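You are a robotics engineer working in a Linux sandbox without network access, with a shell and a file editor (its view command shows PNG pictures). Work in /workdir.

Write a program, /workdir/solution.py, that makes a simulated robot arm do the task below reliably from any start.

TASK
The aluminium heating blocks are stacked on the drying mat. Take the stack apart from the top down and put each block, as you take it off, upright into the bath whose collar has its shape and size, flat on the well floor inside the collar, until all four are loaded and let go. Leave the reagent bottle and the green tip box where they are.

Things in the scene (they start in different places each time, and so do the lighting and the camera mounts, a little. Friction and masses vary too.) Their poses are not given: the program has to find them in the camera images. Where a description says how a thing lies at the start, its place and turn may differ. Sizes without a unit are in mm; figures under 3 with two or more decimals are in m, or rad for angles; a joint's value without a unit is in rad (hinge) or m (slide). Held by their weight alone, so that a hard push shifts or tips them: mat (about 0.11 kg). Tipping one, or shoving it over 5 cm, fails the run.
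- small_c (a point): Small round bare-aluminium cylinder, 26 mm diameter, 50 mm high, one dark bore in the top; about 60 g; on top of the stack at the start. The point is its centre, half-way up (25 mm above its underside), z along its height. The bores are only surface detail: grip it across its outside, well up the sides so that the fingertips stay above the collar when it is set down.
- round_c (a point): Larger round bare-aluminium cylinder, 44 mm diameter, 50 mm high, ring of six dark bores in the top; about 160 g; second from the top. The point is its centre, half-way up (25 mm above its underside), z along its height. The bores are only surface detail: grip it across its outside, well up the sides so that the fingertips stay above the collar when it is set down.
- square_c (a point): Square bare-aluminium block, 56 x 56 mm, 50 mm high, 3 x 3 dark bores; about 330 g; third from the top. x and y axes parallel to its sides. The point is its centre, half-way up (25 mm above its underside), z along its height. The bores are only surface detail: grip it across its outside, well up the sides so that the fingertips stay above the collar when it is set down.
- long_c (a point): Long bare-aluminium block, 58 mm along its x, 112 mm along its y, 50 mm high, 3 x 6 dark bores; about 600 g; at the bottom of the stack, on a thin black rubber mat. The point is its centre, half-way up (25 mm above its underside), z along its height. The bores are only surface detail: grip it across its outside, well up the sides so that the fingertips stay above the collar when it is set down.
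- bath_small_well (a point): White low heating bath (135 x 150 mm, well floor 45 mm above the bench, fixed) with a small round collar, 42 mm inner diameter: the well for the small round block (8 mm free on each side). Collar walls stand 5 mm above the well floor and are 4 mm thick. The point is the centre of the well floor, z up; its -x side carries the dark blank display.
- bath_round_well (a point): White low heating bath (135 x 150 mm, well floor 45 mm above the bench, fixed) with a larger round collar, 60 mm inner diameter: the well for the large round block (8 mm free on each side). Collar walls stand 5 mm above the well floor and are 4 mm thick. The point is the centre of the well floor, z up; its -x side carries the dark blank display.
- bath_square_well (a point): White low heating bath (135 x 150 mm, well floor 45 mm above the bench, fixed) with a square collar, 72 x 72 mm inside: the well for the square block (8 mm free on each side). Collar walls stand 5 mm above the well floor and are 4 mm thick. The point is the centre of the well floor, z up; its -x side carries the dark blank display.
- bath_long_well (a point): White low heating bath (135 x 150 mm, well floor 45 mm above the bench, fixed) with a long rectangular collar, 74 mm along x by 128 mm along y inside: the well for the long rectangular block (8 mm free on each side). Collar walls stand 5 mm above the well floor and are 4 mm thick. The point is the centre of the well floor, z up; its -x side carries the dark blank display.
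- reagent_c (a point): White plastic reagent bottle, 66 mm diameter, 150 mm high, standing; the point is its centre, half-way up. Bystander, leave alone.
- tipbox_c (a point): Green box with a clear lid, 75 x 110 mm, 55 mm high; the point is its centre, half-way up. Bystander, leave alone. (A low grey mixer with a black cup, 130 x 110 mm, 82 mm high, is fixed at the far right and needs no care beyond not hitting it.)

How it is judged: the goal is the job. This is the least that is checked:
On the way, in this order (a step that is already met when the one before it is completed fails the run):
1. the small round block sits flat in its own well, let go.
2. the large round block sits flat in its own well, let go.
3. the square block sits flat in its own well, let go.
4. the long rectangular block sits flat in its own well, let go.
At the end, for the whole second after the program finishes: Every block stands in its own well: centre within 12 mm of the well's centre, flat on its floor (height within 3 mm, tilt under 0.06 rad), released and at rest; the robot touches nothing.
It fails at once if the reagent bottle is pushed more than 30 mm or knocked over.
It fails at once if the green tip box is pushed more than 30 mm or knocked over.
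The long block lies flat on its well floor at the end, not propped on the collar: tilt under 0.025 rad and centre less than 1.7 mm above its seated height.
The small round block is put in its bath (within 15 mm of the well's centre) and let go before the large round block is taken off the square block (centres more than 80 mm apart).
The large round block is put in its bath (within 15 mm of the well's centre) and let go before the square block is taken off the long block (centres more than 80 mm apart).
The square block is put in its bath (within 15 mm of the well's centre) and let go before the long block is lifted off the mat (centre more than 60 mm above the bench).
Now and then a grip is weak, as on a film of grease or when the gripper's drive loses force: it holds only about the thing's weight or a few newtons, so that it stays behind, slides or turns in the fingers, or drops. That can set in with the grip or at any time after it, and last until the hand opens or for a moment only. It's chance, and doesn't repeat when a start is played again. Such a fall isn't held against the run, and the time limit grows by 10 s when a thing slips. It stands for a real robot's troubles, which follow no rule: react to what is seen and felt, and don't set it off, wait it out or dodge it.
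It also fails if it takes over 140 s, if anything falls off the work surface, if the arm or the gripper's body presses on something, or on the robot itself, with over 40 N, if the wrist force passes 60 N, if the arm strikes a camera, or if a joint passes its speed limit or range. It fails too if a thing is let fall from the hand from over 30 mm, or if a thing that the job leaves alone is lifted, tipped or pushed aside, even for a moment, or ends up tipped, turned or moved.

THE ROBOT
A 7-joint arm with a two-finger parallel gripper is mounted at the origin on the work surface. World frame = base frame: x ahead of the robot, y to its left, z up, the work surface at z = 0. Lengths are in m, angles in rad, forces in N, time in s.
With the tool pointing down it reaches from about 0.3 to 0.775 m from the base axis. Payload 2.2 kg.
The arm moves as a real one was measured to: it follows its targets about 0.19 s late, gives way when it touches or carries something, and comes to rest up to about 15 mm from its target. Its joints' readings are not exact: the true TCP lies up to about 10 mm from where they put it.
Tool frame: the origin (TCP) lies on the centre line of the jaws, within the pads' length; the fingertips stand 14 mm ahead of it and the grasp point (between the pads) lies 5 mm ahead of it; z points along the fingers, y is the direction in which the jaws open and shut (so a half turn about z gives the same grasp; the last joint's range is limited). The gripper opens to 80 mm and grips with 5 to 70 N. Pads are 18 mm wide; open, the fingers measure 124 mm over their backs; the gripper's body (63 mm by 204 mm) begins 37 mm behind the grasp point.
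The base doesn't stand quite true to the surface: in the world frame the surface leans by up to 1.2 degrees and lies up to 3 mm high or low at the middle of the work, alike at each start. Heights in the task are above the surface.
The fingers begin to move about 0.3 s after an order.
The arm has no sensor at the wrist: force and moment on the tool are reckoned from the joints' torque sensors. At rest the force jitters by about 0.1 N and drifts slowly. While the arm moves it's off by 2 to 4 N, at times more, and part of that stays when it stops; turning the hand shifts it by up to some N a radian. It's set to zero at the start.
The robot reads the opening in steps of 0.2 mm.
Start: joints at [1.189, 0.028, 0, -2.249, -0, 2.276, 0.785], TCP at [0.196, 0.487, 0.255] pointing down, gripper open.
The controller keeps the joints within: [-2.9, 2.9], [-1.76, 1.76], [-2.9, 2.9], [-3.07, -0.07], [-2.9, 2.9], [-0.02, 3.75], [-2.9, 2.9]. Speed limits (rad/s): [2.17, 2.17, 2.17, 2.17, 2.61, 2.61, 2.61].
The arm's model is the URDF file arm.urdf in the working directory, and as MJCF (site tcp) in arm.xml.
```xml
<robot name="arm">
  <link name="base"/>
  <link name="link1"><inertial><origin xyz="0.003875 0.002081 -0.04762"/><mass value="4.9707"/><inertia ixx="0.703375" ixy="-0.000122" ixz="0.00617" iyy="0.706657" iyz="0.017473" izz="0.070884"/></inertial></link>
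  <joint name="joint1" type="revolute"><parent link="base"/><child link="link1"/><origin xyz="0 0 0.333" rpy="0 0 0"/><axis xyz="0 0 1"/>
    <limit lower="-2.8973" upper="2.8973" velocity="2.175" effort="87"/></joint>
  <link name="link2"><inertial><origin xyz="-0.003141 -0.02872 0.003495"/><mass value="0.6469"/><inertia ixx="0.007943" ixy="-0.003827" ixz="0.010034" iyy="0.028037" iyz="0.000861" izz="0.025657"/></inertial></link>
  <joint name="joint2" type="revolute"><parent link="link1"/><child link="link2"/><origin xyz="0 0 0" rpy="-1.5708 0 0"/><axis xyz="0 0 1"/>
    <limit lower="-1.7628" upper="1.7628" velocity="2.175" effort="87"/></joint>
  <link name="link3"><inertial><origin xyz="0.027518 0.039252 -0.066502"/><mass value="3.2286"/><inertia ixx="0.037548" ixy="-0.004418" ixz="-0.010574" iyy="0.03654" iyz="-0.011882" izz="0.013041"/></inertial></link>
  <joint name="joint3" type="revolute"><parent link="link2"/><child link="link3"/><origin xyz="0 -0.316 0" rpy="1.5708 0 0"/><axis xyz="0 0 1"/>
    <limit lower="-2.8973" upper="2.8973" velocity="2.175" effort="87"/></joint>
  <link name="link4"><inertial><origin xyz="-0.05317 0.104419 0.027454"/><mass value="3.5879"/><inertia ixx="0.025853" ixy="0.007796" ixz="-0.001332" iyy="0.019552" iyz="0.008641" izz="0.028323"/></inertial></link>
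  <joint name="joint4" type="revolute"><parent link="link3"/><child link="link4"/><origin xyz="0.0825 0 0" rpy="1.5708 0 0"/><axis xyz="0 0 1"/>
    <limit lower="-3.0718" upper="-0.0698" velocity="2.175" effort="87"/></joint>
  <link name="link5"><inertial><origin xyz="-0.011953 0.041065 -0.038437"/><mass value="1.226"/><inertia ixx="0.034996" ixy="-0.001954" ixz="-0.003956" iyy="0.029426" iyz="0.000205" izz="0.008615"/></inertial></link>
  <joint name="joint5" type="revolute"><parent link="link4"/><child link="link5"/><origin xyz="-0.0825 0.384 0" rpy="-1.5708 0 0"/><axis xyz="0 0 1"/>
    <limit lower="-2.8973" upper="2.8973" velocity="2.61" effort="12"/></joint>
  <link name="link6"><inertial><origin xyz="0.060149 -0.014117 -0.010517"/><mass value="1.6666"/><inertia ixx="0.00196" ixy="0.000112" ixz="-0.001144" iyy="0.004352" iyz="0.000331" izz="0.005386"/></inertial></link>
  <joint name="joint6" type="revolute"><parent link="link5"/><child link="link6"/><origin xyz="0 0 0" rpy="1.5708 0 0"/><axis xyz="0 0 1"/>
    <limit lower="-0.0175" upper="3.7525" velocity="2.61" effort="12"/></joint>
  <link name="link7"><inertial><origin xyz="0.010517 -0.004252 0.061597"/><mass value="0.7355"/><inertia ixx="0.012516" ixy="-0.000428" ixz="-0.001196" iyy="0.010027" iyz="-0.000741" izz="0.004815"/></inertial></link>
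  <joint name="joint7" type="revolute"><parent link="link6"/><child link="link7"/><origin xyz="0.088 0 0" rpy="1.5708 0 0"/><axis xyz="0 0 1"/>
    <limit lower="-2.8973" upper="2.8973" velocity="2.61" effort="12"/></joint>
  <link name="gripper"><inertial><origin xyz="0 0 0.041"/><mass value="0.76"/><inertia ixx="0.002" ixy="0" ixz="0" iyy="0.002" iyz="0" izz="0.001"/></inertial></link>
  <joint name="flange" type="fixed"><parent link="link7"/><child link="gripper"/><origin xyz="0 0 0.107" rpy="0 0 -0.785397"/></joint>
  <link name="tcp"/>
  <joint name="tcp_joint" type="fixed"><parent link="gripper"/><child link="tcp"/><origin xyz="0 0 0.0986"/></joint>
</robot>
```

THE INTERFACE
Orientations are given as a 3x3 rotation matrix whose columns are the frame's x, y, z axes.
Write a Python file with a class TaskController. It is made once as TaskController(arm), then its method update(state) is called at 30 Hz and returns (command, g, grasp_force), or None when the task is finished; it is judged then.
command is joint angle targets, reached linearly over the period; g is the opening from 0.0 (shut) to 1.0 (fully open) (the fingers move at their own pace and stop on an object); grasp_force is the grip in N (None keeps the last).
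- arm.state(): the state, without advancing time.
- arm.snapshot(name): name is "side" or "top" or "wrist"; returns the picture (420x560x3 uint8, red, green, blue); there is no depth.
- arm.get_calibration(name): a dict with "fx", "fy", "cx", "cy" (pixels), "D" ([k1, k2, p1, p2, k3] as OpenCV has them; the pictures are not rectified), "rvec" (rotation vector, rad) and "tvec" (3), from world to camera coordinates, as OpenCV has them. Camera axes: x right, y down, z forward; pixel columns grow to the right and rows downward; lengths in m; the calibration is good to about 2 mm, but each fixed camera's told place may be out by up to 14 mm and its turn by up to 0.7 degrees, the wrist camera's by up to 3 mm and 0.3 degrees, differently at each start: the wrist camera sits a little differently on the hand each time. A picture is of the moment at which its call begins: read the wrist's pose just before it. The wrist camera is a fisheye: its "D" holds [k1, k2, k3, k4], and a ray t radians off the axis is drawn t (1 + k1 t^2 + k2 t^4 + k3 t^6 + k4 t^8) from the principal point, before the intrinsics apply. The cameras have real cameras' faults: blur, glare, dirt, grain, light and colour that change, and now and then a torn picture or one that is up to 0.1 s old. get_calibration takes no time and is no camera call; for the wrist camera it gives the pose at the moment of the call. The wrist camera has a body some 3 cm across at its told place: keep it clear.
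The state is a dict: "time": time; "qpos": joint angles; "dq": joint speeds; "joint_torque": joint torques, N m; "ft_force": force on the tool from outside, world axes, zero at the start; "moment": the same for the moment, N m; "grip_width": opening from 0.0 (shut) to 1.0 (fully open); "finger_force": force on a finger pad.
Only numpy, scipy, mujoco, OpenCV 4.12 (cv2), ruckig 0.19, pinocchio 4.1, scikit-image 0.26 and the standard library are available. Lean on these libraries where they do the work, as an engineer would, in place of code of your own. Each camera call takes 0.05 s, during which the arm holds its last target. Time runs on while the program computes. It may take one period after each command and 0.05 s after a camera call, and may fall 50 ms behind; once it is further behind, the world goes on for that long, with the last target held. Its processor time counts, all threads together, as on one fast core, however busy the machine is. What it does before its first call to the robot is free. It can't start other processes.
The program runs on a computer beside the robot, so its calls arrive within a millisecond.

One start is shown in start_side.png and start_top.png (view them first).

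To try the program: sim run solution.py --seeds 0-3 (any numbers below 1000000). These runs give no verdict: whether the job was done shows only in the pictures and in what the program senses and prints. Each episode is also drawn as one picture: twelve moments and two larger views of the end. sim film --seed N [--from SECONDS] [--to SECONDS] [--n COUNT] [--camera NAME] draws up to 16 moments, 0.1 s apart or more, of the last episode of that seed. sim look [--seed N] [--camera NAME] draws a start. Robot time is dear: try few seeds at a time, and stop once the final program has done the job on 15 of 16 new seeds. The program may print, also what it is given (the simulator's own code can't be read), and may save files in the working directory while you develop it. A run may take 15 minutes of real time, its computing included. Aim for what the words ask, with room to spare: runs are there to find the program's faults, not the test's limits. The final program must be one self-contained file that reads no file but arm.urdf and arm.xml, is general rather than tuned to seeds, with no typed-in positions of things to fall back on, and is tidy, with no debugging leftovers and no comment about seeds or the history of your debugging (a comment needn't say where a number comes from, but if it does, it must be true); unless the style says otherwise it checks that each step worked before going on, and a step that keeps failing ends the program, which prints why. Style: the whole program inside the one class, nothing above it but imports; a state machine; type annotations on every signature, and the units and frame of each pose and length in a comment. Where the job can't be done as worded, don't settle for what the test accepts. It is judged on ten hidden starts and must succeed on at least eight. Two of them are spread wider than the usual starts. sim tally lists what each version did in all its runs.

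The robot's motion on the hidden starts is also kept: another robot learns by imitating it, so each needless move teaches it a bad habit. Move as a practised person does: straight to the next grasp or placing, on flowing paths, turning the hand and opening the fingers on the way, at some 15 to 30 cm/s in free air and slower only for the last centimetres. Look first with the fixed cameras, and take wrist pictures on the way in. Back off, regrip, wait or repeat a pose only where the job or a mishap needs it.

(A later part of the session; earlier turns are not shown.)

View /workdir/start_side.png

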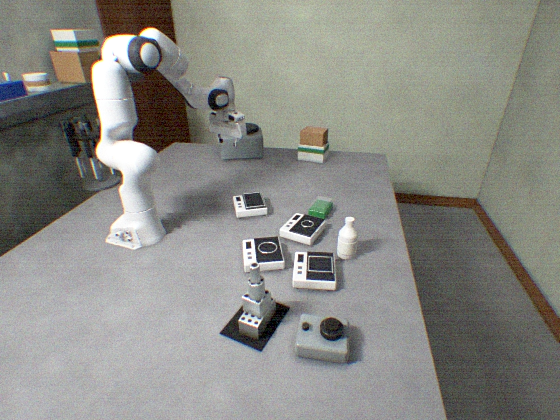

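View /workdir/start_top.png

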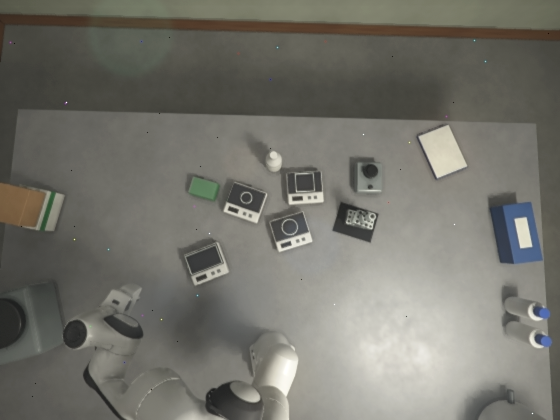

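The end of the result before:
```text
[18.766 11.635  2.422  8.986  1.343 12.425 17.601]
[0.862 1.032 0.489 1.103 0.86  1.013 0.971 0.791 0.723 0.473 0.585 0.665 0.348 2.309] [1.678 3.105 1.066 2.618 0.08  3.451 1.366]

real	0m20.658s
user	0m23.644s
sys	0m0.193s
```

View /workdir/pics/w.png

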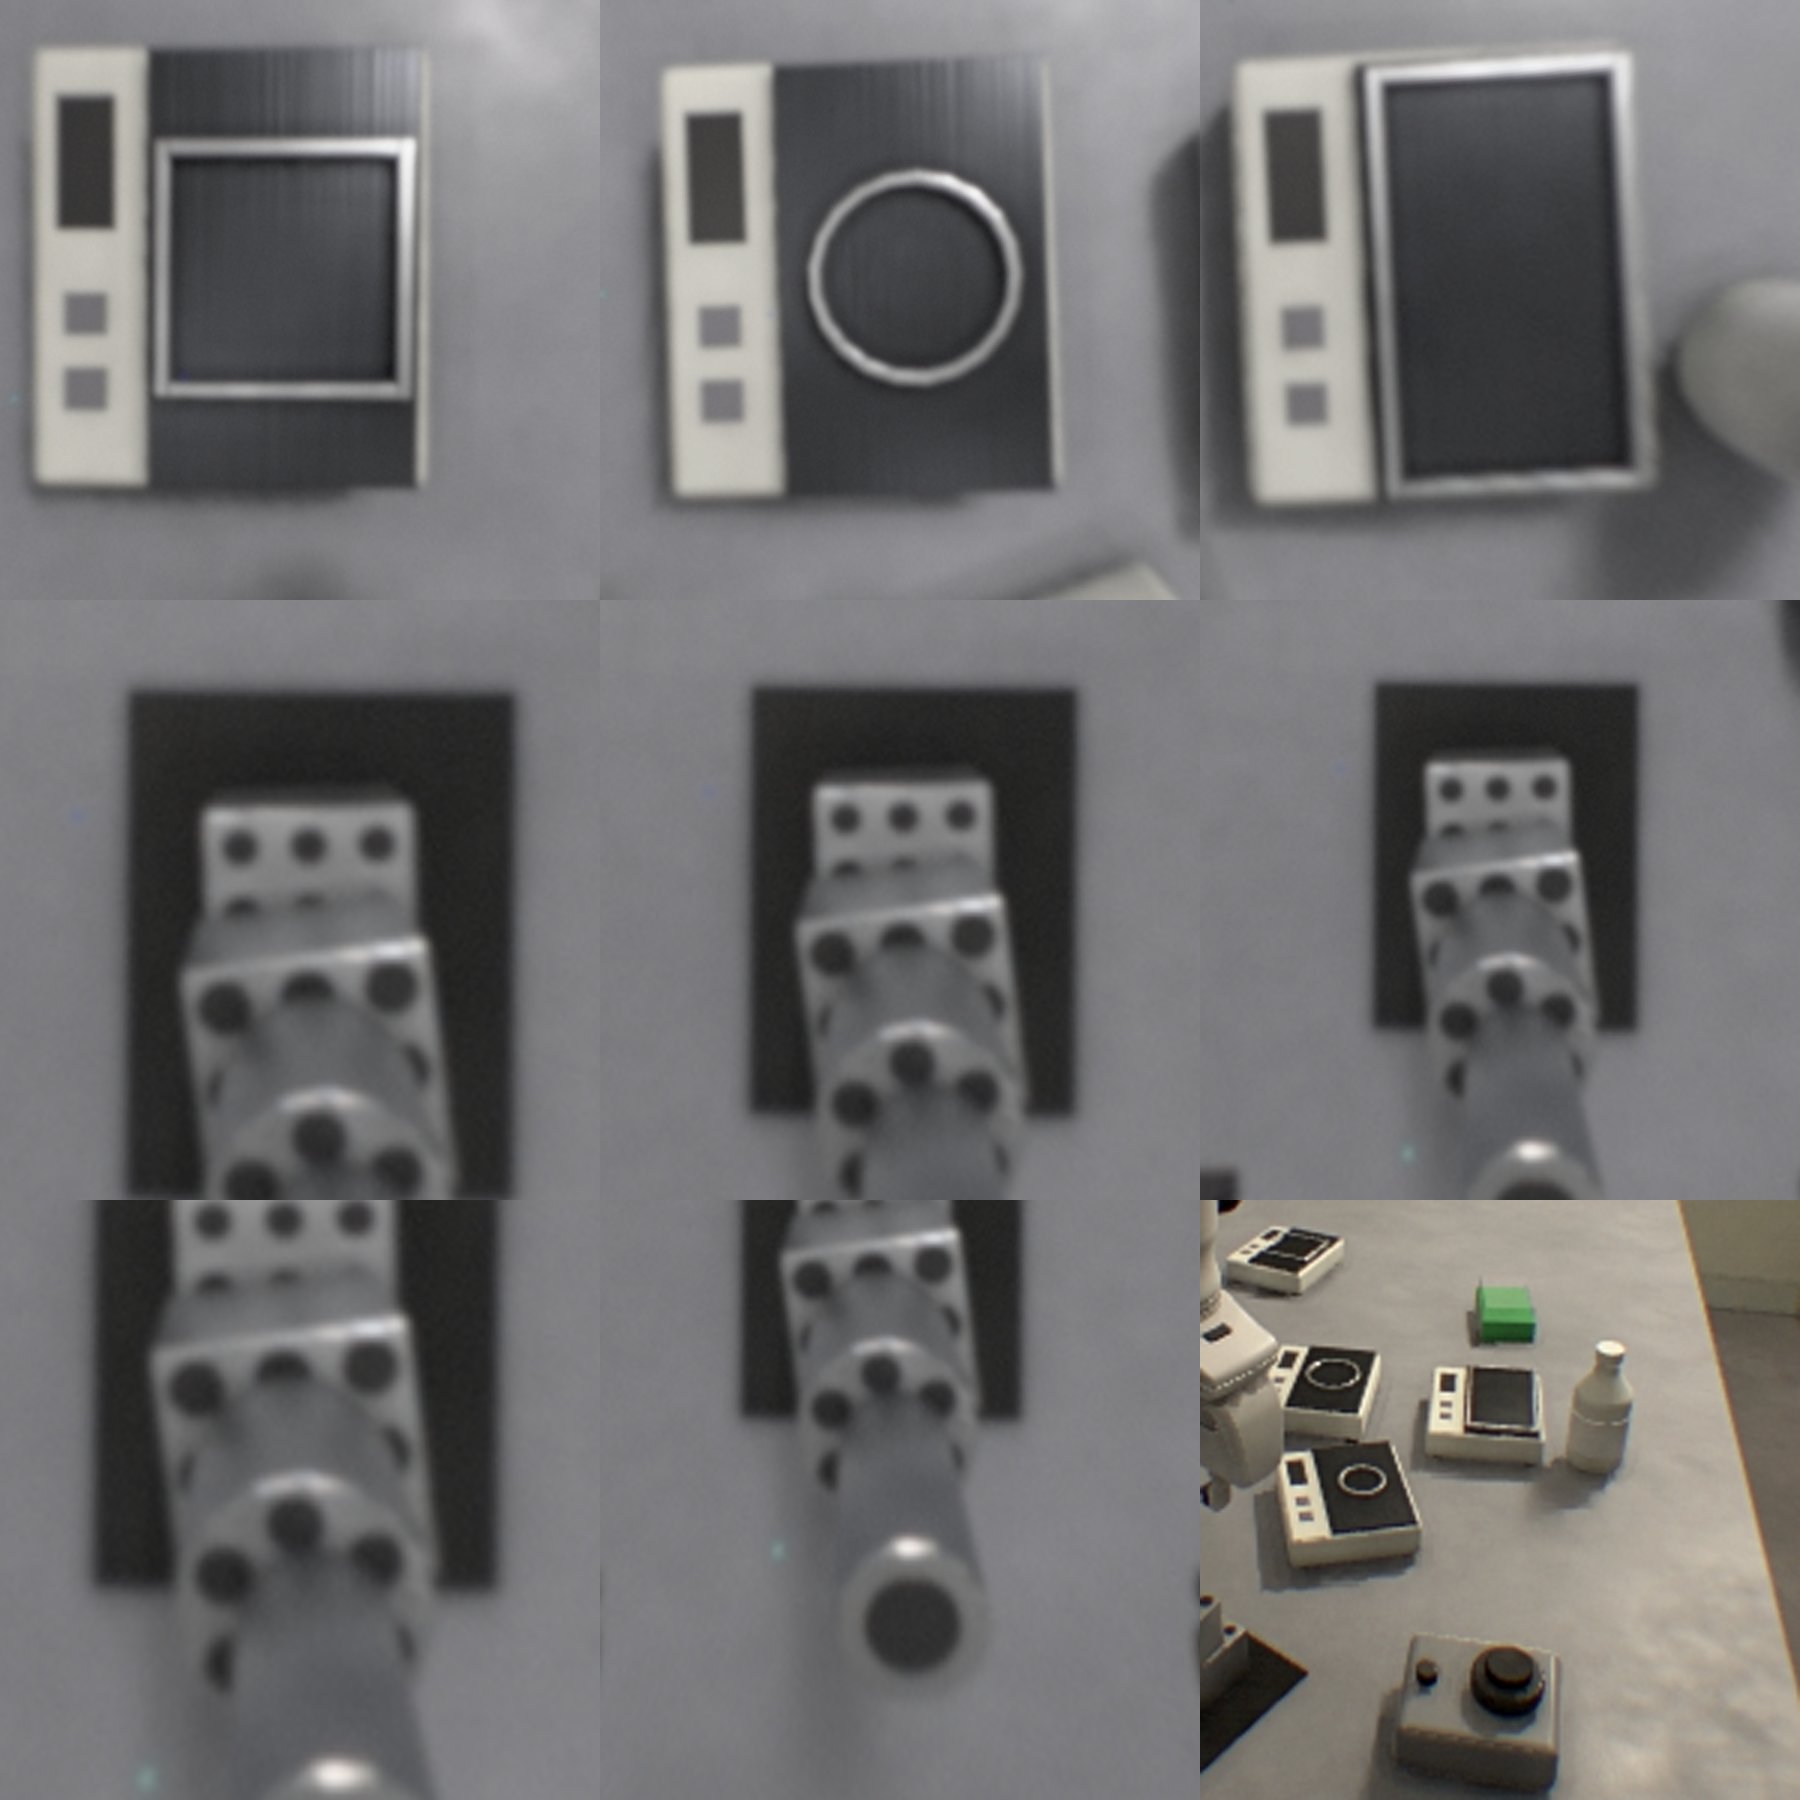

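```bash
cd /workdir; cat > dev/p_vision.py <<'E'
    # ------------------------------------------------------------------ geometry

    @staticmethod
    def _pose(position: ArrayLike, yaw: float = 0.0) -> np.ndarray:
        """Upright pose at a position (m), turned by yaw (rad) about z."""
        pose = np.eye(4)
        pose[:2, :2] = [[np.cos(yaw), -np.sin(yaw)], [np.sin(yaw), np.cos(yaw)]]
        pose[:3, 3] = position
        return pose

    @staticmethod
    def _apply(pose: np.ndarray, points: np.ndarray) -> np.ndarray:
        """Points (m) taken from the pose's own frame to its parent frame."""
        return points @ pose[:3, :3].T + pose[:3, 3]

    @staticmethod
    def _yaw(pose: np.ndarray) -> float:
        """Heading (rad) of the pose's x axis."""
        return float(np.arctan2(pose[1, 0], pose[0, 0]))

    @staticmethod
    def _wrap(angle: ArrayLike, period: float) -> np.ndarray:
        """The angle (rad) reduced to within half a period of zero."""
        return (np.asarray(angle) + period / 2) % period - period / 2

    # ------------------------------------------------------------------ edge models
    # An edge model has one row per edge point: position (m, the thing's frame), unit tangent, and
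    # 1 if, seen from outside, the brighter side is on the tangent's right, or 0 if it may be either.

    @staticmethod
    def _circle(centre: ArrayLike, radius: float, inside: int, count: int) -> np.ndarray:
        """Level circle (m) whose inside is darker (-1), brighter (1) or either (0)."""
        angle = np.arange(count) * 2 * np.pi / count
        out = np.c_[np.cos(angle), np.sin(angle), np.zeros(count)]
        tangent = np.cross([0, 0, -1 if inside > 0 else 1], out)
        return np.c_[centre + radius * out, tangent, np.full(count, abs(inside))]

    @staticmethod
    def _line(start: ArrayLike, end: ArrayLike, signed: int, spacing: float) -> np.ndarray:
        """Straight edge (m) with points the given spacing (m) apart."""
        span = np.subtract(end, start)
        length = np.linalg.norm(span)
        count = max(2, round(length / spacing))
        along = (np.arange(count)[:, None] + 0.8) / (count + 0.6)
        return np.c_[start + along * span, np.tile(np.r_[span / length, signed], (count, 1))]

    def _rectangle(self, centre: ArrayLike, half: ArrayLike, inside: int, spacing: float) -> np.ndarray:
        """Level rectangle with half sides in m, whose inside is as for _circle."""
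        corners = centre + np.array([[1, 1, 0], [-1, 1, 0], [-1, -1, 0], [1, -1, 0]]) * np.r_[half, 0]
        corners = corners[::-1] if inside > 0 else corners
        return np.vstack([self._line(corners[i - 1], corners[i], abs(inside), spacing) for i in range(4)])

    def _outline(self, block: str, grow: float, z: float, inside: int) -> np.ndarray:
        """The block's cross-section, grown (m) on every side, at height z (m)."""
        half = np.add(self.HALF[block], grow)
        if block in self.CYLINDERS:
            return self._circle((0, 0, z), half[0], inside, round(half[0] / 0.001))
        return self._rectangle((0, 0, z), half, inside, 0.008)

    def _collar(self, block: str) -> np.ndarray:
        """Both top edges of the collar that takes the block, in its bath's frame."""
        return np.vstack([self._outline(block, self.WELL_PLAY, 0.005, -1),
                          self._outline(block, self.WELL_PLAY + 0.004, 0.005, 1)])

    def _edge_models(self) -> dict[str, np.ndarray]:
        """Edge models of everything that is looked for; all sizes in m."""
        deck = np.vstack([
            self._rectangle((-0.065, 0.035, -0.002), (0.010, 0.022), -1, 0.005),  # display
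            self._rectangle((-0.065, -0.015, -0.002), (0.007, 0.007), -1, 0.007),  # buttons
            self._rectangle((-0.065, -0.040, -0.002), (0.007, 0.007), -1, 0.007),
            self._line((-0.044, 0.071, 0), (-0.044, -0.071, 0), 1, 0.006)])  # edge of the dark plate
        models = {
            "deck": deck,
            "bath": np.vstack([deck, self._line((-0.082, -0.072, -0.003), (-0.082, 0.072, -0.003), 1, 0.01),
                               self._line((0.044, -0.071, 0), (0.044, 0.071, 0), 1, 0.015)]),
            "mat": self._rectangle((0, 0, 0), (0.065, 0.0825), -1, 0.007),
            "cap": self._circle((0, 0, 0), 0.015, 1, 20),
            "mixer": np.vstack([self._circle((0, 0, 0), 0.029, -1, 30),
                                self._circle((-0.060, 0, -0.015), 0.010, -1, 16)])}
        bores = {
            "small": (0.008, 32, [(0.0, 0.0)]),
            "round": (0.0045, 12, self._circle((0, 0, 0), 0.014, 0, 6)[:, :2]),
            "square": (0.006, 12, [(0.0173 * i, 0.0173 * j) for i in (-1, 0, 1) for j in (-1, 0, 1)]),
            "long": (0.005, 8, [(0.019 * i, 0.0185 * (j - 2.5)) for i in (-1, 0, 1) for j in range(6)])}
        for block, (radius, count, centres) in bores.items():
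            models[block] = np.vstack([self._circle((x, y, 0), radius, -1, count) for x, y in centres])
            models["bath_" + block] = np.vstack([deck, self._collar(block)])
        return models

    # ------------------------------------------------------------------ vision

    def _view(self, picture: np.ndarray, calibration: dict, hand: np.ndarray | None) -> SimpleNamespace:
        """A picture with its camera model; hand is the hand's world pose for the wrist camera, else None."""
        to_camera = np.eye(4)
        to_camera[:3, :3] = Rotation.from_rotvec(np.ravel(calibration["rvec"])).as_matrix()
        to_camera[:3, 3] = np.ravel(calibration["tvec"])
        grey = cv2.cvtColor(picture.astype(np.float32), cv2.COLOR_RGB2GRAY)
        return SimpleNamespace(
            colour=picture, grey=cv2.GaussianBlur(grey, (0, 0), 0.5 if hand is None else 0.8), hand=hand,
            to_camera=to_camera, eye=np.linalg.inv(to_camera)[:3, 3], distortion=np.ravel(calibration["D"]),
            matrix=np.array([[calibration["fx"], 0, calibration["cx"]],
                             [0, calibration["fy"], calibration["cy"]], [0, 0, 1.0]]))

    def _project(self, view: SimpleNamespace, points: np.ndarray) -> np.ndarray:
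        """Pixels of world points (m). OpenCV's projectPoints also works out Jacobians, too slow for whole grids."""
        x, y, z = np.moveaxis(self._apply(view.to_camera, points), -1, 0)
        k = view.distortion
        if view.hand is None:
            x, y = x / z, y / z
            r2 = x * x + y * y
            gain = 1 + r2 * (k[0] + r2 * (k[1] + r2 * k[4])) + 2 * (k[2] * y + k[3] * x)
            x, y = x * gain + k[3] * r2, y * gain + k[2] * r2
        else:
            radius = np.sqrt(x * x + y * y) + 1e-12
            angle = np.arctan2(radius, z)
            gain = angle * np.polyval([*k[3::-1], 1], angle * angle) / radius
            x, y = x * gain, y * gain
        return np.stack([x, y], -1) * view.matrix.diagonal()[:2] + view.matrix[:2, 2]

    @staticmethod
    def _sample(image: np.ndarray, pixels: np.ndarray) -> np.ndarray:
        """The image's values at a two-dimensional array of pixels."""
        return cv2.remap(image, pixels.astype(np.float32), None, cv2.INTER_LINEAR, borderMode=cv2.BORDER_REPLICATE)

    def _visible(self, view: SimpleNamespace, points: np.ndarray, past_load: bool = True) -> np.ndarray:
        """Which world points (m) are in the picture and not behind the hand or, if asked, its load."""
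        pixels = self._project(view, points)
        seen = np.all((pixels > 5) & (pixels < np.array(view.grey.shape[::-1]) - 6), axis=-1)
        if view.hand is None:
            return seen
        seen &= np.linalg.norm(pixels - view.matrix[:2, 2], axis=-1) < self.FISHEYE_RADIUS
        finger = self.opening / 2 + 0.012
        boxes = [(view.hand, (0, 0, -0.075), (0.020, 0.105, 0.032)),  # frame, centre, half sizes (m)
                 (view.hand, (0, finger, -0.02), (0.012, 0.014, 0.031)),
                 (view.hand, (0, -finger, -0.02), (0.012, 0.014, 0.031))]
        if past_load and self.held is not None:
            boxes.append((view.hand @ self.held, (0, 0, -self.HEIGHT / 2),
                          np.r_[self.HALF[self.block], self.HEIGHT / 2] + 0.003))
        for frame, centre, half in boxes:
            eye = self._apply(np.linalg.inv(frame), view.eye) - centre
            rays = (points - view.eye) @ frame[:3, :3] + 1e-12
            middle, reach = -eye / rays, np.abs(half / rays)
            seen &= (middle - reach).max(-1) > np.minimum((middle + reach).min(-1), 1)
        return seen

    @staticmethod
    def _grid(centre: ArrayLike, half: ArrayLike, cell: float) -> np.ndarray:
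        """Level grid of world points (m) reaching half (cells in x and y) to either side of the centre."""
        x, y = np.meshgrid(np.arange(-half[0], half[0] + 1), np.arange(-half[1], half[1] + 1))
        return centre + cell * np.dstack([x, y, np.zeros_like(x)])

    @staticmethod
    def _directions(image: np.ndarray) -> np.ndarray:
        """Brightness gradient, scaled to unit length wherever it stands out of the grain."""
        gradient = np.dstack([cv2.Sobel(image, cv2.CV_32F, 1, 0), cv2.Sobel(image, cv2.CV_32F, 0, 1)])
        power = gradient[..., :1] ** 2 + gradient[..., 1:] ** 2
        grain = 9 * np.percentile(power[::3, ::3], 30) + (0.1 * image.mean()) ** 2 + 1e-6
        return gradient / np.sqrt(power + np.float32(grain))

    def _search(self, view: SimpleNamespace, model: np.ndarray, centre: ArrayLike, reach: ArrayLike,
                yaws: ArrayLike, cell: float, count: int = 1) -> list[tuple[float, np.ndarray]]:
        """Best (score, world pose) matches of a flat model within reach (m) of a world point, on cells in m."""
        size = int(np.linalg.norm(model[:, :2], axis=1).max() / cell) + 4
        grid = self._grid(centre, np.ceil(np.broadcast_to(reach, 2) / cell) + size, cell)
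        field = self._directions(self._sample(view.grey, self._project(view, grid)))
        field *= cv2.resize(self._visible(view, grid[::3, ::3]).astype(np.float32), field.shape[1::-1])[..., None]
        scores = []
        for yaw in yaws:
            turn = self._pose((0, 0, 0), yaw)
            points, tangents = self._apply(turn, model[:, :3]), self._apply(turn, model[:, 3:6])
            rays = points + centre - view.eye
            cells = np.rint((points - rays * points[:, 2:] / rays[:, 2:]) / cell).astype(int).clip(-size, size) + size
            template = np.zeros((2 * size + 1, 2 * size + 1, 2), np.float32)
            np.add.at(template, (cells[:, 1], cells[:, 0]), tangents[:, 1::-1] * (1, -1) / len(model))
            scores.append(cv2.matchTemplate(field, template, cv2.TM_CCORR))
        scores = np.array(scores)
        best = scores.max(0)
        found = []
        for _ in range(count):
            _, score, _, (column, row) = cv2.minMaxLoc(best)
            found.append((score, self._pose(grid[row + size, column + size], yaws[scores[:, row, column].argmax()])))
            cv2.circle(best, (column, row), size - 4, -1.0, -1)
        return found

    def _edge_pixels(self, view: SimpleNamespace, points: np.ndarray,
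                     tangents: np.ndarray) -> tuple[np.ndarray, np.ndarray]:
        """Pixels of world edge points (m) and the unit normals in the picture, towards the brighter side."""
        pixels, ahead = self._project(view, np.stack([points, points + 1e-4 * tangents]))
        normals = (ahead - pixels)[..., ::-1] * (-1, 1)
        return pixels, normals / (np.linalg.norm(normals, axis=-1, keepdims=True) + 1e-12)

    def _match(self, view: SimpleNamespace, model: np.ndarray, pose: np.ndarray,
               shifts: ArrayLike = ((0, 0, 0),)) -> np.ndarray:
        """How well (up to 1) the picture shows the model at a world pose moved by each of the shifts (m)."""
        if not hasattr(view, "field"):
            view.field = self._directions(view.grey)
        points = self._apply(pose, model[:, :3]) + np.reshape(shifts, (-1, 1, 3))
        pixels, normals = self._edge_pixels(view, points, model[:, 3:6] @ pose[:3, :3].T)
        agreement = (self._sample(view.field, pixels) * normals).sum(-1)
        return np.where(model[:, 6] > 0, agreement, np.abs(agreement)).mean(1)

    def _fit(self, view: SimpleNamespace, model: np.ndarray, guess: np.ndarray, spread: ArrayLike,
             past_load: bool = True) -> SimpleNamespace | None:
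        """Refine a world pose on the picture's edges, or None if too little of the model is in sight.

        spread is how far the guess may be out: x, y, z (m) and turns about them (rad), in the thing's frame.
        The result has the pose, its position's covariance (m^2, world) and the share of edge points found.
        """
        model = model[self._visible(view, self._apply(guess, model[:, :3]), past_load)]
        if len(model) < 24:
            return None
        stiffness = np.diag(1 / np.r_[spread, 0.25] ** 2)
        change = np.zeros(7)  # the six of spread, then by how many pixels blur lets bright areas swell
        pose = guess.copy()
        rows = np.arange(len(model))
        for reach, tolerance in ((4, 2.0), (3, 1.0), (2, 0.6), (2, 0.5)):  # pixels
            points = self._apply(pose, model[:, :3])
            pixels, normals = self._edge_pixels(view, points, model[:, 3:6] @ pose[:3, :3].T)
            steps = np.arange(-reach - 2, reach + 3)
            profile = self._sample(view.grey, pixels[:, None] + steps[:, None] * normals[:, None])
            slope = profile[:, 2:] - profile[:, :-2]
            slope = np.where(model[:, 6:] > 0, slope, np.abs(slope))
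            peak = slope[:, 1:-1].argmax(1) + 1
            before, top, after = (slope[rows, peak + i] for i in (-1, 0, 1))
            miss = peak - reach - 1 + (after - before) / np.maximum(4 * top - 2 * before - 2 * after, 1e-3) + change[6]
            clear = (top >= np.maximum(before, after)) & (top > 1 + 0.15 * np.percentile(top, 75))
            weight = clear / (1 + (miss / tolerance) ** 2) ** 2 / 0.7 ** 2
            moved = self._project(view, points + 1e-4 * pose[:3, :3].T[:, None])
            shift = ((moved - pixels) * normals).sum(-1).T / 1e-4
            jacobian = np.c_[shift, np.cross(model[:, :3], shift), -np.ones(len(model))]
            covariance = np.linalg.inv(jacobian.T * weight @ jacobian + stiffness)
            step = covariance @ (jacobian.T @ (weight * miss) - stiffness @ change)
            change += step
            pose[:3, 3] += pose[:3, :3] @ step[:3]
            pose[:3, :3] = pose[:3, :3] @ cv2.Rodrigues(step[3:6])[0]
        return SimpleNamespace(pose=pose, covariance=pose[:3, :3] @ covariance[:3, :3] @ pose[:3, :3].T,
                               share=float(np.mean(clear & (np.abs(miss) < 1))), count=len(model), swell=change[6])

    def _bottle_model(self, view: SimpleNamespace, cap: np.ndarray) -> np.ndarray:
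        """The bottle's cap and outline as seen from above, with the top of its cap at a world point (m)."""
        away = np.r_[cap[:2] - view.eye[:2], 0]
        foot = self._circle((0, 0, -0.145), 0.033, 1, 36)
        shoulder = self._circle((0, 0, -0.055), 0.033, 1, 36)
        facing = foot[:, :3] @ away / (0.033 * np.linalg.norm(away) + 1e-9)
        return np.vstack([self.models["cap"], foot[facing < 0], shoulder[(facing > 0) & (facing < 0.85)]])

    def _read_scene(self, view: SimpleNamespace) -> dict[str, np.ndarray]:
        """World poses of the things that can be made out in a picture of the top camera."""
        scene = {}
        reach = (self.REACH / 2, 0.7)  # m, the part of the bench ahead of the robot
        all_round = np.radians(np.arange(-180, 180, 6))
        level = (0.005, 0.005, 1e-4, 1e-3, 1e-3, 0.1)

        def free(pose: np.ndarray, gap: float) -> bool:
            return all(np.linalg.norm(pose[:2, 3] - other[:2, 3]) > gap for other in scene.values())

        def find(model: str, z: float, yaws: ArrayLike, count: int) -> list[tuple[float, np.ndarray]]:
            return self._search(view, self.models[model], (0.15 + reach[0], 0, z), reach, yaws, 0.004, count)

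        fits = [self._fit(view, self.models["deck"], pose, level)
                for score, pose in find("bath", self.WELL_FLOOR, all_round, 4) if score > 0.35]
        baths = [fit.pose for fit in fits if fit]
        if len(baths) == len(self.BLOCKS):
            shifts = self._grid((0, 0, 0), (2, 2), 0.001)
            likeness = [[self._collar_likeness(view, block, pose, shifts) for pose in baths] for block in self.BLOCKS]
            self.dbg=np.array(likeness)
            for row, column in zip(*linear_sum_assignment(likeness, maximize=True)):
                scene["bath_" + self.BLOCKS[row]] = baths[column]
        for name, z, yaws in (("mat", self.MAT_TOP, all_round[15:45]), ("mixer", 0.082, all_round[::3])):
            found = [(score,pose) for score, pose in find(name, z, yaws, 5) if score > 0.35 and free(pose, 0.11)]
            self.dbg2[name]=[round(f[0],2) for f in found]
            if found:
                scene[name] = found[0][1]
        grid = self._grid((0.15 + reach[0], 0, 0.055), np.ceil(np.divide(reach, 0.005)), 0.005)
        red, green, blue = cv2.split(cv2.blur(self._sample(view.colour, self._project(view, grid)), (3, 3)) + 5.0)
        count, labels, stats, _ = cv2.connectedComponentsWithStats(np.uint8(green > 1.22 * np.maximum(red, blue)))
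        if count > 1:
            patch = grid[labels == 1 + stats[1:, cv2.CC_STAT_AREA].argmax()]
            centre, sides, degrees = cv2.minAreaRect(patch[:, :2].astype(np.float32))
            scene["tipbox"] = self._pose((*centre, 0.055), np.radians(degrees + 90 * (sides[0] > sides[1])))
        shifts = self._grid((0, 0, 0), (3, 3), 0.0015).reshape(-1, 3)
        caps = [pose for _, pose in find("cap", 0.150, [0.0], 60) if free(pose, 0.075)]
        if caps:
            scores = np.array([self._match(view, self._bottle_model(view, cap[:3, 3]), cap, shifts) for cap in caps])
            cap, shift = np.unravel_index(scores.argmax(), scores.shape)
            self.dbg2['bottle']=np.sort(scores.max(1))[::-1][:3].round(2)
            scene["bottle"] = self._pose(caps[cap][:3, 3] + shifts[shift])
        return scene

    def _collar_likeness(self, view: SimpleNamespace, block: str, bath: np.ndarray, shifts: np.ndarray) -> float:
        """How well the bath at a world pose shows the block's collar, which from afar is a blurred bright line."""
        line = np.vstack([self._outline(block, self.WELL_PLAY - 0.002, 0.005, -1),
                          self._outline(block, self.WELL_PLAY + 0.006, 0.005, 1)])
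        return float(self._match(view, line, bath, shifts).max())
E
cat > dev/p_imports.py <<'E'
from types import SimpleNamespace

import cv2
import mujoco
import numpy as np
from numpy.typing import ArrayLike
from scipy.interpolate import make_interp_spline
from scipy.optimize import linear_sum_assignment
from scipy.spatial.transform import Rotation


E
cat > /tmp/v.py <<'E'
import pickle,time,sys
exec(open('dev/p_imports.py').read()+'''
class V:
    BLOCKS=("small","round","square","long");CYLINDERS=BLOCKS[:2];HALF=dict(small=(.013,.013),round=(.022,.022),square=(.028,.028),long=(.029,.056))
    HEIGHT=.05;WELL_PLAY=.008;WELL_FLOOR=.045;MAT_TOP=.003;REACH=.775;FISHEYE_RADIUS=270;held=None;opening=.08;dbg2={}
'''+open('dev/p_vision.py').read())
cv2.setNumThreads(1)
np.set_printoptions(precision=4,suppress=True,linewidth=170)
c=V();c.models=c._edge_models();T=[]
for s in range(24):
    d=pickle.load(open(f'data/s{s}.pkl','rb'));t=time.process_time()
    v=c._view(np.median(d['top']['im'],0).astype('u1'),d['top']['cal'],None);sc=c._read_scene(v);t=time.process_time()-t
    L=np.sort(c.dbg,1);b=[round(x[0],2) for x in c._search(v,c.models['bath'],(.54,0,.045),(.39,.7),np.radians(np.arange(-180,180,6)),.004,5)]
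    print(s,'%.2f'%t,b[3:],L[:,-1].round(2),L[:,-2].round(2),c.dbg2,len(sc))
    im=cv2.resize(v.colour[...,::-1],None,fx=2,fy=2,interpolation=cv2.INTER_CUBIC)
    for n,p in sc.items():
        m=c._bottle_model(v,p[:3,3]) if n=='bottle' else c._rectangle((0,0,0),(.0375,.055),0,.01) if n=='tipbox' else c.models[n]
        for u in c._project(v,c._apply(p,m[:,:3])): im[int(u[1]*2+1),int(u[0]*2+1)]=(0,0,255)
    T.append(im[260:600,280:860])
    if s==3:
        e=pickle.load(open('data/e3.pkl','rb'));sys.path.insert(0,'dev');from explore import TaskController as X;x=X(None)
        sc['small']=sc['mat']@c._pose((0,0,.2))
        for j,i in enumerate(e['ims'][:8]):
            p,R=x.fk(i['st']['qpos']);H=np.eye(4);H[:3,:3]=R;H[:3,3]=p+.005*R[:,2];w=c._view(i['im'],i['cal'],H)
            for n in sc:
                if n in c.models and n!='mixer' and np.linalg.norm(sc[n][:2,3]-w.eye[:2])<.3:
                    t=time.process_time();(a,g),=c._search(w,c.models[n],sc[n][:3,3],.035,[c._yaw(sc[n])],.002 if n!='small' else .001);f=c._fit(w,c.models[n],g,(.01,.01,.01,.015,.015,.1))
                    if f:print('   ',j,n,'%.2f %.2f %d sw %.2f'%(a,f.share,f.count,f.swell),f.pose[:3,3],(f.pose-sc[n])[:3,3],f.pose[:2,2],'%.3f'%(c._yaw(f.pose)-c._yaw(sc[n])),np.sqrt(f.covariance.diagonal()),'%.3f'%(time.process_time()-t))
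cv2.imwrite('pics/w.png',np.vstack([np.hstack(T[i*3:i*3+3]) for i in (0,2,3,6,7)]))
E
OMP_NUM_THREADS=1 python /tmp/v.py
```

View /workdir/pics/w.png

```text
0 0.88 [0.87, 0.8] [0.96 0.96 0.58 0.46] [-0.02 -0.17  0.26 -0.09] {'mat': [0.99, 0.8], 'mixer': [0.97, 0.74, 0.7], 'bottle': array([0.9 , 0.55, 0.55])} 8
1 0.92 [0.8, 0.79] [0.95 0.94 0.74 0.08] [-0.01  0.02 -0.04 -0.03] {'mat': [0.95, 0.77, 0.66], 'mixer': [0.97, 0.68, 0.66], 'bottle': array([0.96, 0.66, 0.64])} 8
2 0.91 [0.93, 0.8] [0.97 0.94 0.48 0.29] [ 0.02 -0.11  0.03 -0.06] {'mat': [0.92, 0.76], 'mixer': [0.97, 0.7, 0.68], 'bottle': array([0.77, 0.76, 0.76])} 8
3 0.86 [0.91, 0.75] [0.97 0.93 0.55 0.32] [ 0.05 -0.19  0.06 -0.09] {'mat': [0.92, 0.82], 'mixer': [0.97, 0.69], 'bottle': array([0.78, 0.65, 0.62])} 8
    0 bath_square 0.81 0.97 142 sw 0.19 [0.3666 0.4316 0.0498] [0.0026 0.011  0.0048] [-0.0151 -0.002 ] 0.024 [0.0001 0.0001 0.0003] 0.008
    1 bath_small 0.34 0.84 44 sw 0.22 [ 0.5824 -0.1433  0.0454] [0.0071 0.0047 0.0004] [-0.009  0.   ] 0.019 [0.0006 0.0032 0.0023] 0.007
    1 bath_round 0.97 0.81 130 sw 0.11 [0.5042 0.0633 0.0462] [0.0034 0.0072 0.0012] [-0.0049  0.015 ] 0.023 [0.0001 0.0001 0.0003] 0.007
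    1 bath_long 0.57 0.59 170 sw 0.24 [0.712  0.0563 0.0507] [0.0027 0.0112 0.0057] [-0.0188  0.0025] 0.029 [0.0008 0.0003 0.0006] 0.007
    2 bath_small 0.99 0.79 112 sw 0.11 [ 0.5773 -0.1438  0.0454] [0.0021 0.0043 0.0004] [0.0008 0.0168] 0.018 [0.0001 0.0001 0.0005] 0.007
    2 bath_round 0.10 0.54 28 sw -0.04 [0.5026 0.0295 0.0463] [ 0.0018 -0.0267  0.0013] [-0.0007 -0.0002] -0.003 [0.0033 0.0046 0.0047] 0.007
    2 bath_long 0.17 0.70 44 sw 0.39 [0.7057 0.0518 0.0493] [-0.0036  0.0066  0.0043] [-0.0008  0.0038] 0.017 [0.0032 0.0022 0.0029] 0.007
    3 bath_small 0.27 0.97 35 sw 0.59 [ 0.5799 -0.1484  0.0485] [ 0.0047 -0.0004  0.0035] [0.0013 0.0021] 0.003 [0.0008 0.005  0.0049] 0.006
    3 bath_round 0.98 0.98 130 sw 0.33 [0.5025 0.0573 0.0452] [0.0018 0.0012 0.0002] [-0.0076  0.0106] 0.017 [0.0006 0.0002 0.0011] 0.007
    3 bath_long 0.57 0.80 170 sw 0.35 [0.7129 0.0497 0.0514] [0.0036 0.0045 0.0064] [-0.0083  0.0023] 0.027 [0.0001 0.0002 0.0004] 0.006
    4 bath_small 0.92 0.77 108 sw 0.16 [ 0.5685 -0.1476  0.0408] [-0.0067  0.0005 -0.0042] [-0.0004  0.0044] 0.018 [0.0003 0.001  0.0021] 0.006
    4 mat 0.86 0.78 86 sw 0.01 [ 0.4687 -0.4163  0.0019] [-0.0008  0.0037 -0.0011] [0.0036 0.0031] 0.045 [0.0003 0.0007 0.0027] 0.007
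    4 small 0.99 1.00 32 sw 0.07 [ 0.4606 -0.4224  0.199 ] [-0.0089 -0.0024 -0.004 ] [0.0002 0.0001] -0.000 [0.001  0.0028 0.0049] 0.004
    5 bath_small 0.63 0.68 74 sw 0.03 [ 0.5693 -0.1454  0.0406] [-0.0059  0.0026 -0.0044] [-0.0031  0.0035] 0.022 [0.0004 0.002  0.0033] 0.006
    5 mat 0.86 0.80 86 sw 0.00 [ 0.4703 -0.4146  0.0014] [ 0.0008  0.0054 -0.0016] [0.0019 0.0023] 0.048 [0.0003 0.0005 0.002 ] 0.008
    5 small 0.99 1.00 32 sw -0.00 [ 0.4621 -0.4203  0.202 ] [-0.0074 -0.0003 -0.001 ] [-0.0002  0.0009] -0.000 [0.0009 0.0023 0.0029] 0.005
    6 bath_small 0.64 0.70 74 sw 0.02 [ 0.5692 -0.1447  0.0396] [-0.006   0.0033 -0.0054] [-0.0026  0.003 ] 0.024 [0.0004 0.0019 0.0032] 0.009
    6 mat 0.85 0.80 86 sw 0.03 [ 0.4703 -0.4145  0.002 ] [ 0.0008  0.0055 -0.001 ] [0.0041 0.0061] 0.047 [0.0003 0.0005 0.002 ] 0.008
    6 small 0.99 0.97 32 sw 0.00 [ 0.4621 -0.4202  0.2022] [-0.0074 -0.0002 -0.0008] [-0.0005  0.0005] -0.000 [0.0009 0.0024 0.0028] 0.005
    7 bath_small 0.66 0.69 77 sw 0.02 [ 0.5693 -0.1451  0.0401] [-0.0059  0.003  -0.0049] [-0.0025  0.0038] 0.024 [0.0004 0.0018 0.0031] 0.008
    7 mat 0.86 0.81 86 sw 0.03 [ 0.4703 -0.4146  0.0018] [ 0.0008  0.0054 -0.0012] [0.004 0.006] 0.047 [0.0003 0.0005 0.0019] 0.008
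    7 small 0.99 0.97 32 sw 0.00 [ 0.4621 -0.4205  0.2019] [-0.0074 -0.0005 -0.0011] [-0.0002  0.0011] -0.000 [0.0009 0.0024 0.0029] 0.005
4 0.95 [0.75, 0.74] [0.96 0.95 0.79 0.19] [ 0.09 -0.01 -0.08  0.09] {'mat': [0.97, 0.8, 0.73], 'mixer': [0.96, 0.64], 'bottle': array([0.9 , 0.53, 0.52])} 8
5 0.93 [0.85, 0.79] [0.96 0.96 0.65 0.44] [-0.03 -0.17  0.17 -0.02] {'mat': [0.97, 0.75], 'mixer': [0.97, 0.69, 0.68], 'bottle': array([0.86, 0.82, 0.64])} 8
6 0.88 [0.8, 0.74] [ 0.95  0.94  0.66 -0.03] [ 0.06  0.02 -0.08 -0.05] {'mat': [0.98, 0.73, 0.68], 'mixer': [0.95, 0.66], 'bottle': array([0.88, 0.49, 0.47])} 8
7 0.85 [0.81, 0.78] [0.97 0.95 0.77 0.05] [ 0.06 -0.02 -0.02 -0.  ] {'mat': [0.87, 0.83, 0.82], 'mixer': [0.96, 0.76, 0.73, 0.7], 'bottle': array([0.74, 0.71, 0.64])} 8
8 0.89 [0.82, 0.77] [0.98 0.96 0.56 0.45] [-0.04 -0.14  0.22 -0.13] {'mat': [0.91, 0.79], 'mixer': [0.97, 0.67], 'bottle': array([0.9 , 0.58, 0.53])} 8
9 0.94 [0.74, 0.74] [ 0.95  0.95  0.46 -0.  ] [ 0.09  0.06 -0.06 -0.12] {'mat': [0.98, 0.68], 'mixer': [0.95, 0.69], 'bottle': array([0.86, 0.48, 0.46])} 8
10 0.88 [0.83, 0.77] [0.95 0.95 0.65 0.11] [ 0.06 -0.01 -0.04 -0.01] {'mat': [0.97, 0.75, 0.74], 'mixer': [0.98, 0.78], 'bottle': array([0.91, 0.54, 0.53])} 8
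11 0.93 [0.74, 0.72] [0.96 0.94 0.62 0.01] [ 0.07  0.03 -0.04 -0.05] {'mat': [0.96, 0.82], 'mixer': [0.97, 0.72], 'bottle': array([0.92, 0.51, 0.5 ])} 8
12 0.98 [0.89, 0.77] [0.96 0.96 0.54 0.31] [-0.03 -0.2   0.02 -0.05] {'mat': [0.98, 0.81], 'mixer': [0.96, 0.71, 0.69], 'bottle': array([0.7 , 0.64, 0.61])} 8
13 0.95 [0.9, 0.79] [0.94 0.94 0.53 0.31] [ 0.14 -0.2  -0.04 -0.13] {'mat': [0.84, 0.68], 'mixer': [0.96, 0.67], 'bottle': array([0.75, 0.7 , 0.7 ])} 8
14 0.89 [0.93, 0.77] [0.96 0.94 0.42 0.15] [ 0.02 -0.17 -0.01 -0.09] {'mat': [0.96, 0.83], 'mixer': [0.96, 0.75], 'bottle': array([0.73, 0.64, 0.63])} 8
15 0.86 [0.93, 0.73] [0.95 0.94 0.45 0.09] [ 0.01 -0.18 -0.01 -0.04] {'mat': [0.97, 0.72], 'mixer': [0.91, 0.74, 0.68], 'bottle': array([0.77, 0.75, 0.65])} 8
16 0.81 [0.93, 0.77] [0.96 0.95 0.48 0.18] [ 0.08 -0.21 -0.03 -0.03] {'mat': [0.96, 0.67], 'mixer': [0.97, 0.69], 'bottle': array([0.87, 0.67, 0.6 ])} 8
17 0.87 [0.78, 0.75] [0.95 0.92 0.52 0.59] [ 0.1  -0.11  0.25 -0.01] {'mat': [0.97, 0.74], 'mixer': [0.98, 0.7, 0.7], 'bottle': array([0.87, 0.7 , 0.69])} 8
18 0.88 [0.77, 0.75] [0.96 0.89 0.71 0.15] [ 0.08  0.09 -0.12 -0.04] {'mat': [0.89, 0.72, 0.72], 'mixer': [0.97], 'bottle': array([0.93, 0.61, 0.61])} 8
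19 0.83 [0.92, 0.78] [0.94 0.95 0.46 0.33] [-0.01 -0.22  0.02 -0.1 ] {'mat': [0.91, 0.73], 'mixer': [0.97, 0.74], 'bottle': array([0.86, 0.75, 0.69])} 8
20 0.88 [0.84, 0.75] [0.97 0.95 0.71 0.3 ] [ 0.03 -0.16  0.05  0.05] {'mat': [0.99, 0.74], 'mixer': [0.95, 0.62, 0.61], 'bottle': array([0.91, 0.59, 0.51])} 8
21 0.88 [0.89, 0.79] [0.97 0.96 0.44 0.44] [ 0.11 -0.09  0.24 -0.19] {'mat': [0.99, 0.85], 'mixer': [0.97, 0.76], 'bottle': array([0.76, 0.7 , 0.68])} 8
22 0.89 [0.77, 0.72] [0.96 0.95 0.45 0.57] [-0.01 -0.15  0.24 -0.13] {'mat': [0.95, 0.65], 'mixer': [0.96], 'bottle': array([0.78, 0.75, 0.75])} 8
23 0.89 [0.84, 0.75] [0.95 0.96 0.49 0.61] [ 0.13 -0.1   0.31 -0.11] {'mat': [0.96, 0.9], 'mixer': [0.95], 'bottle': array([0.8 , 0.77, 0.68])} 8
```

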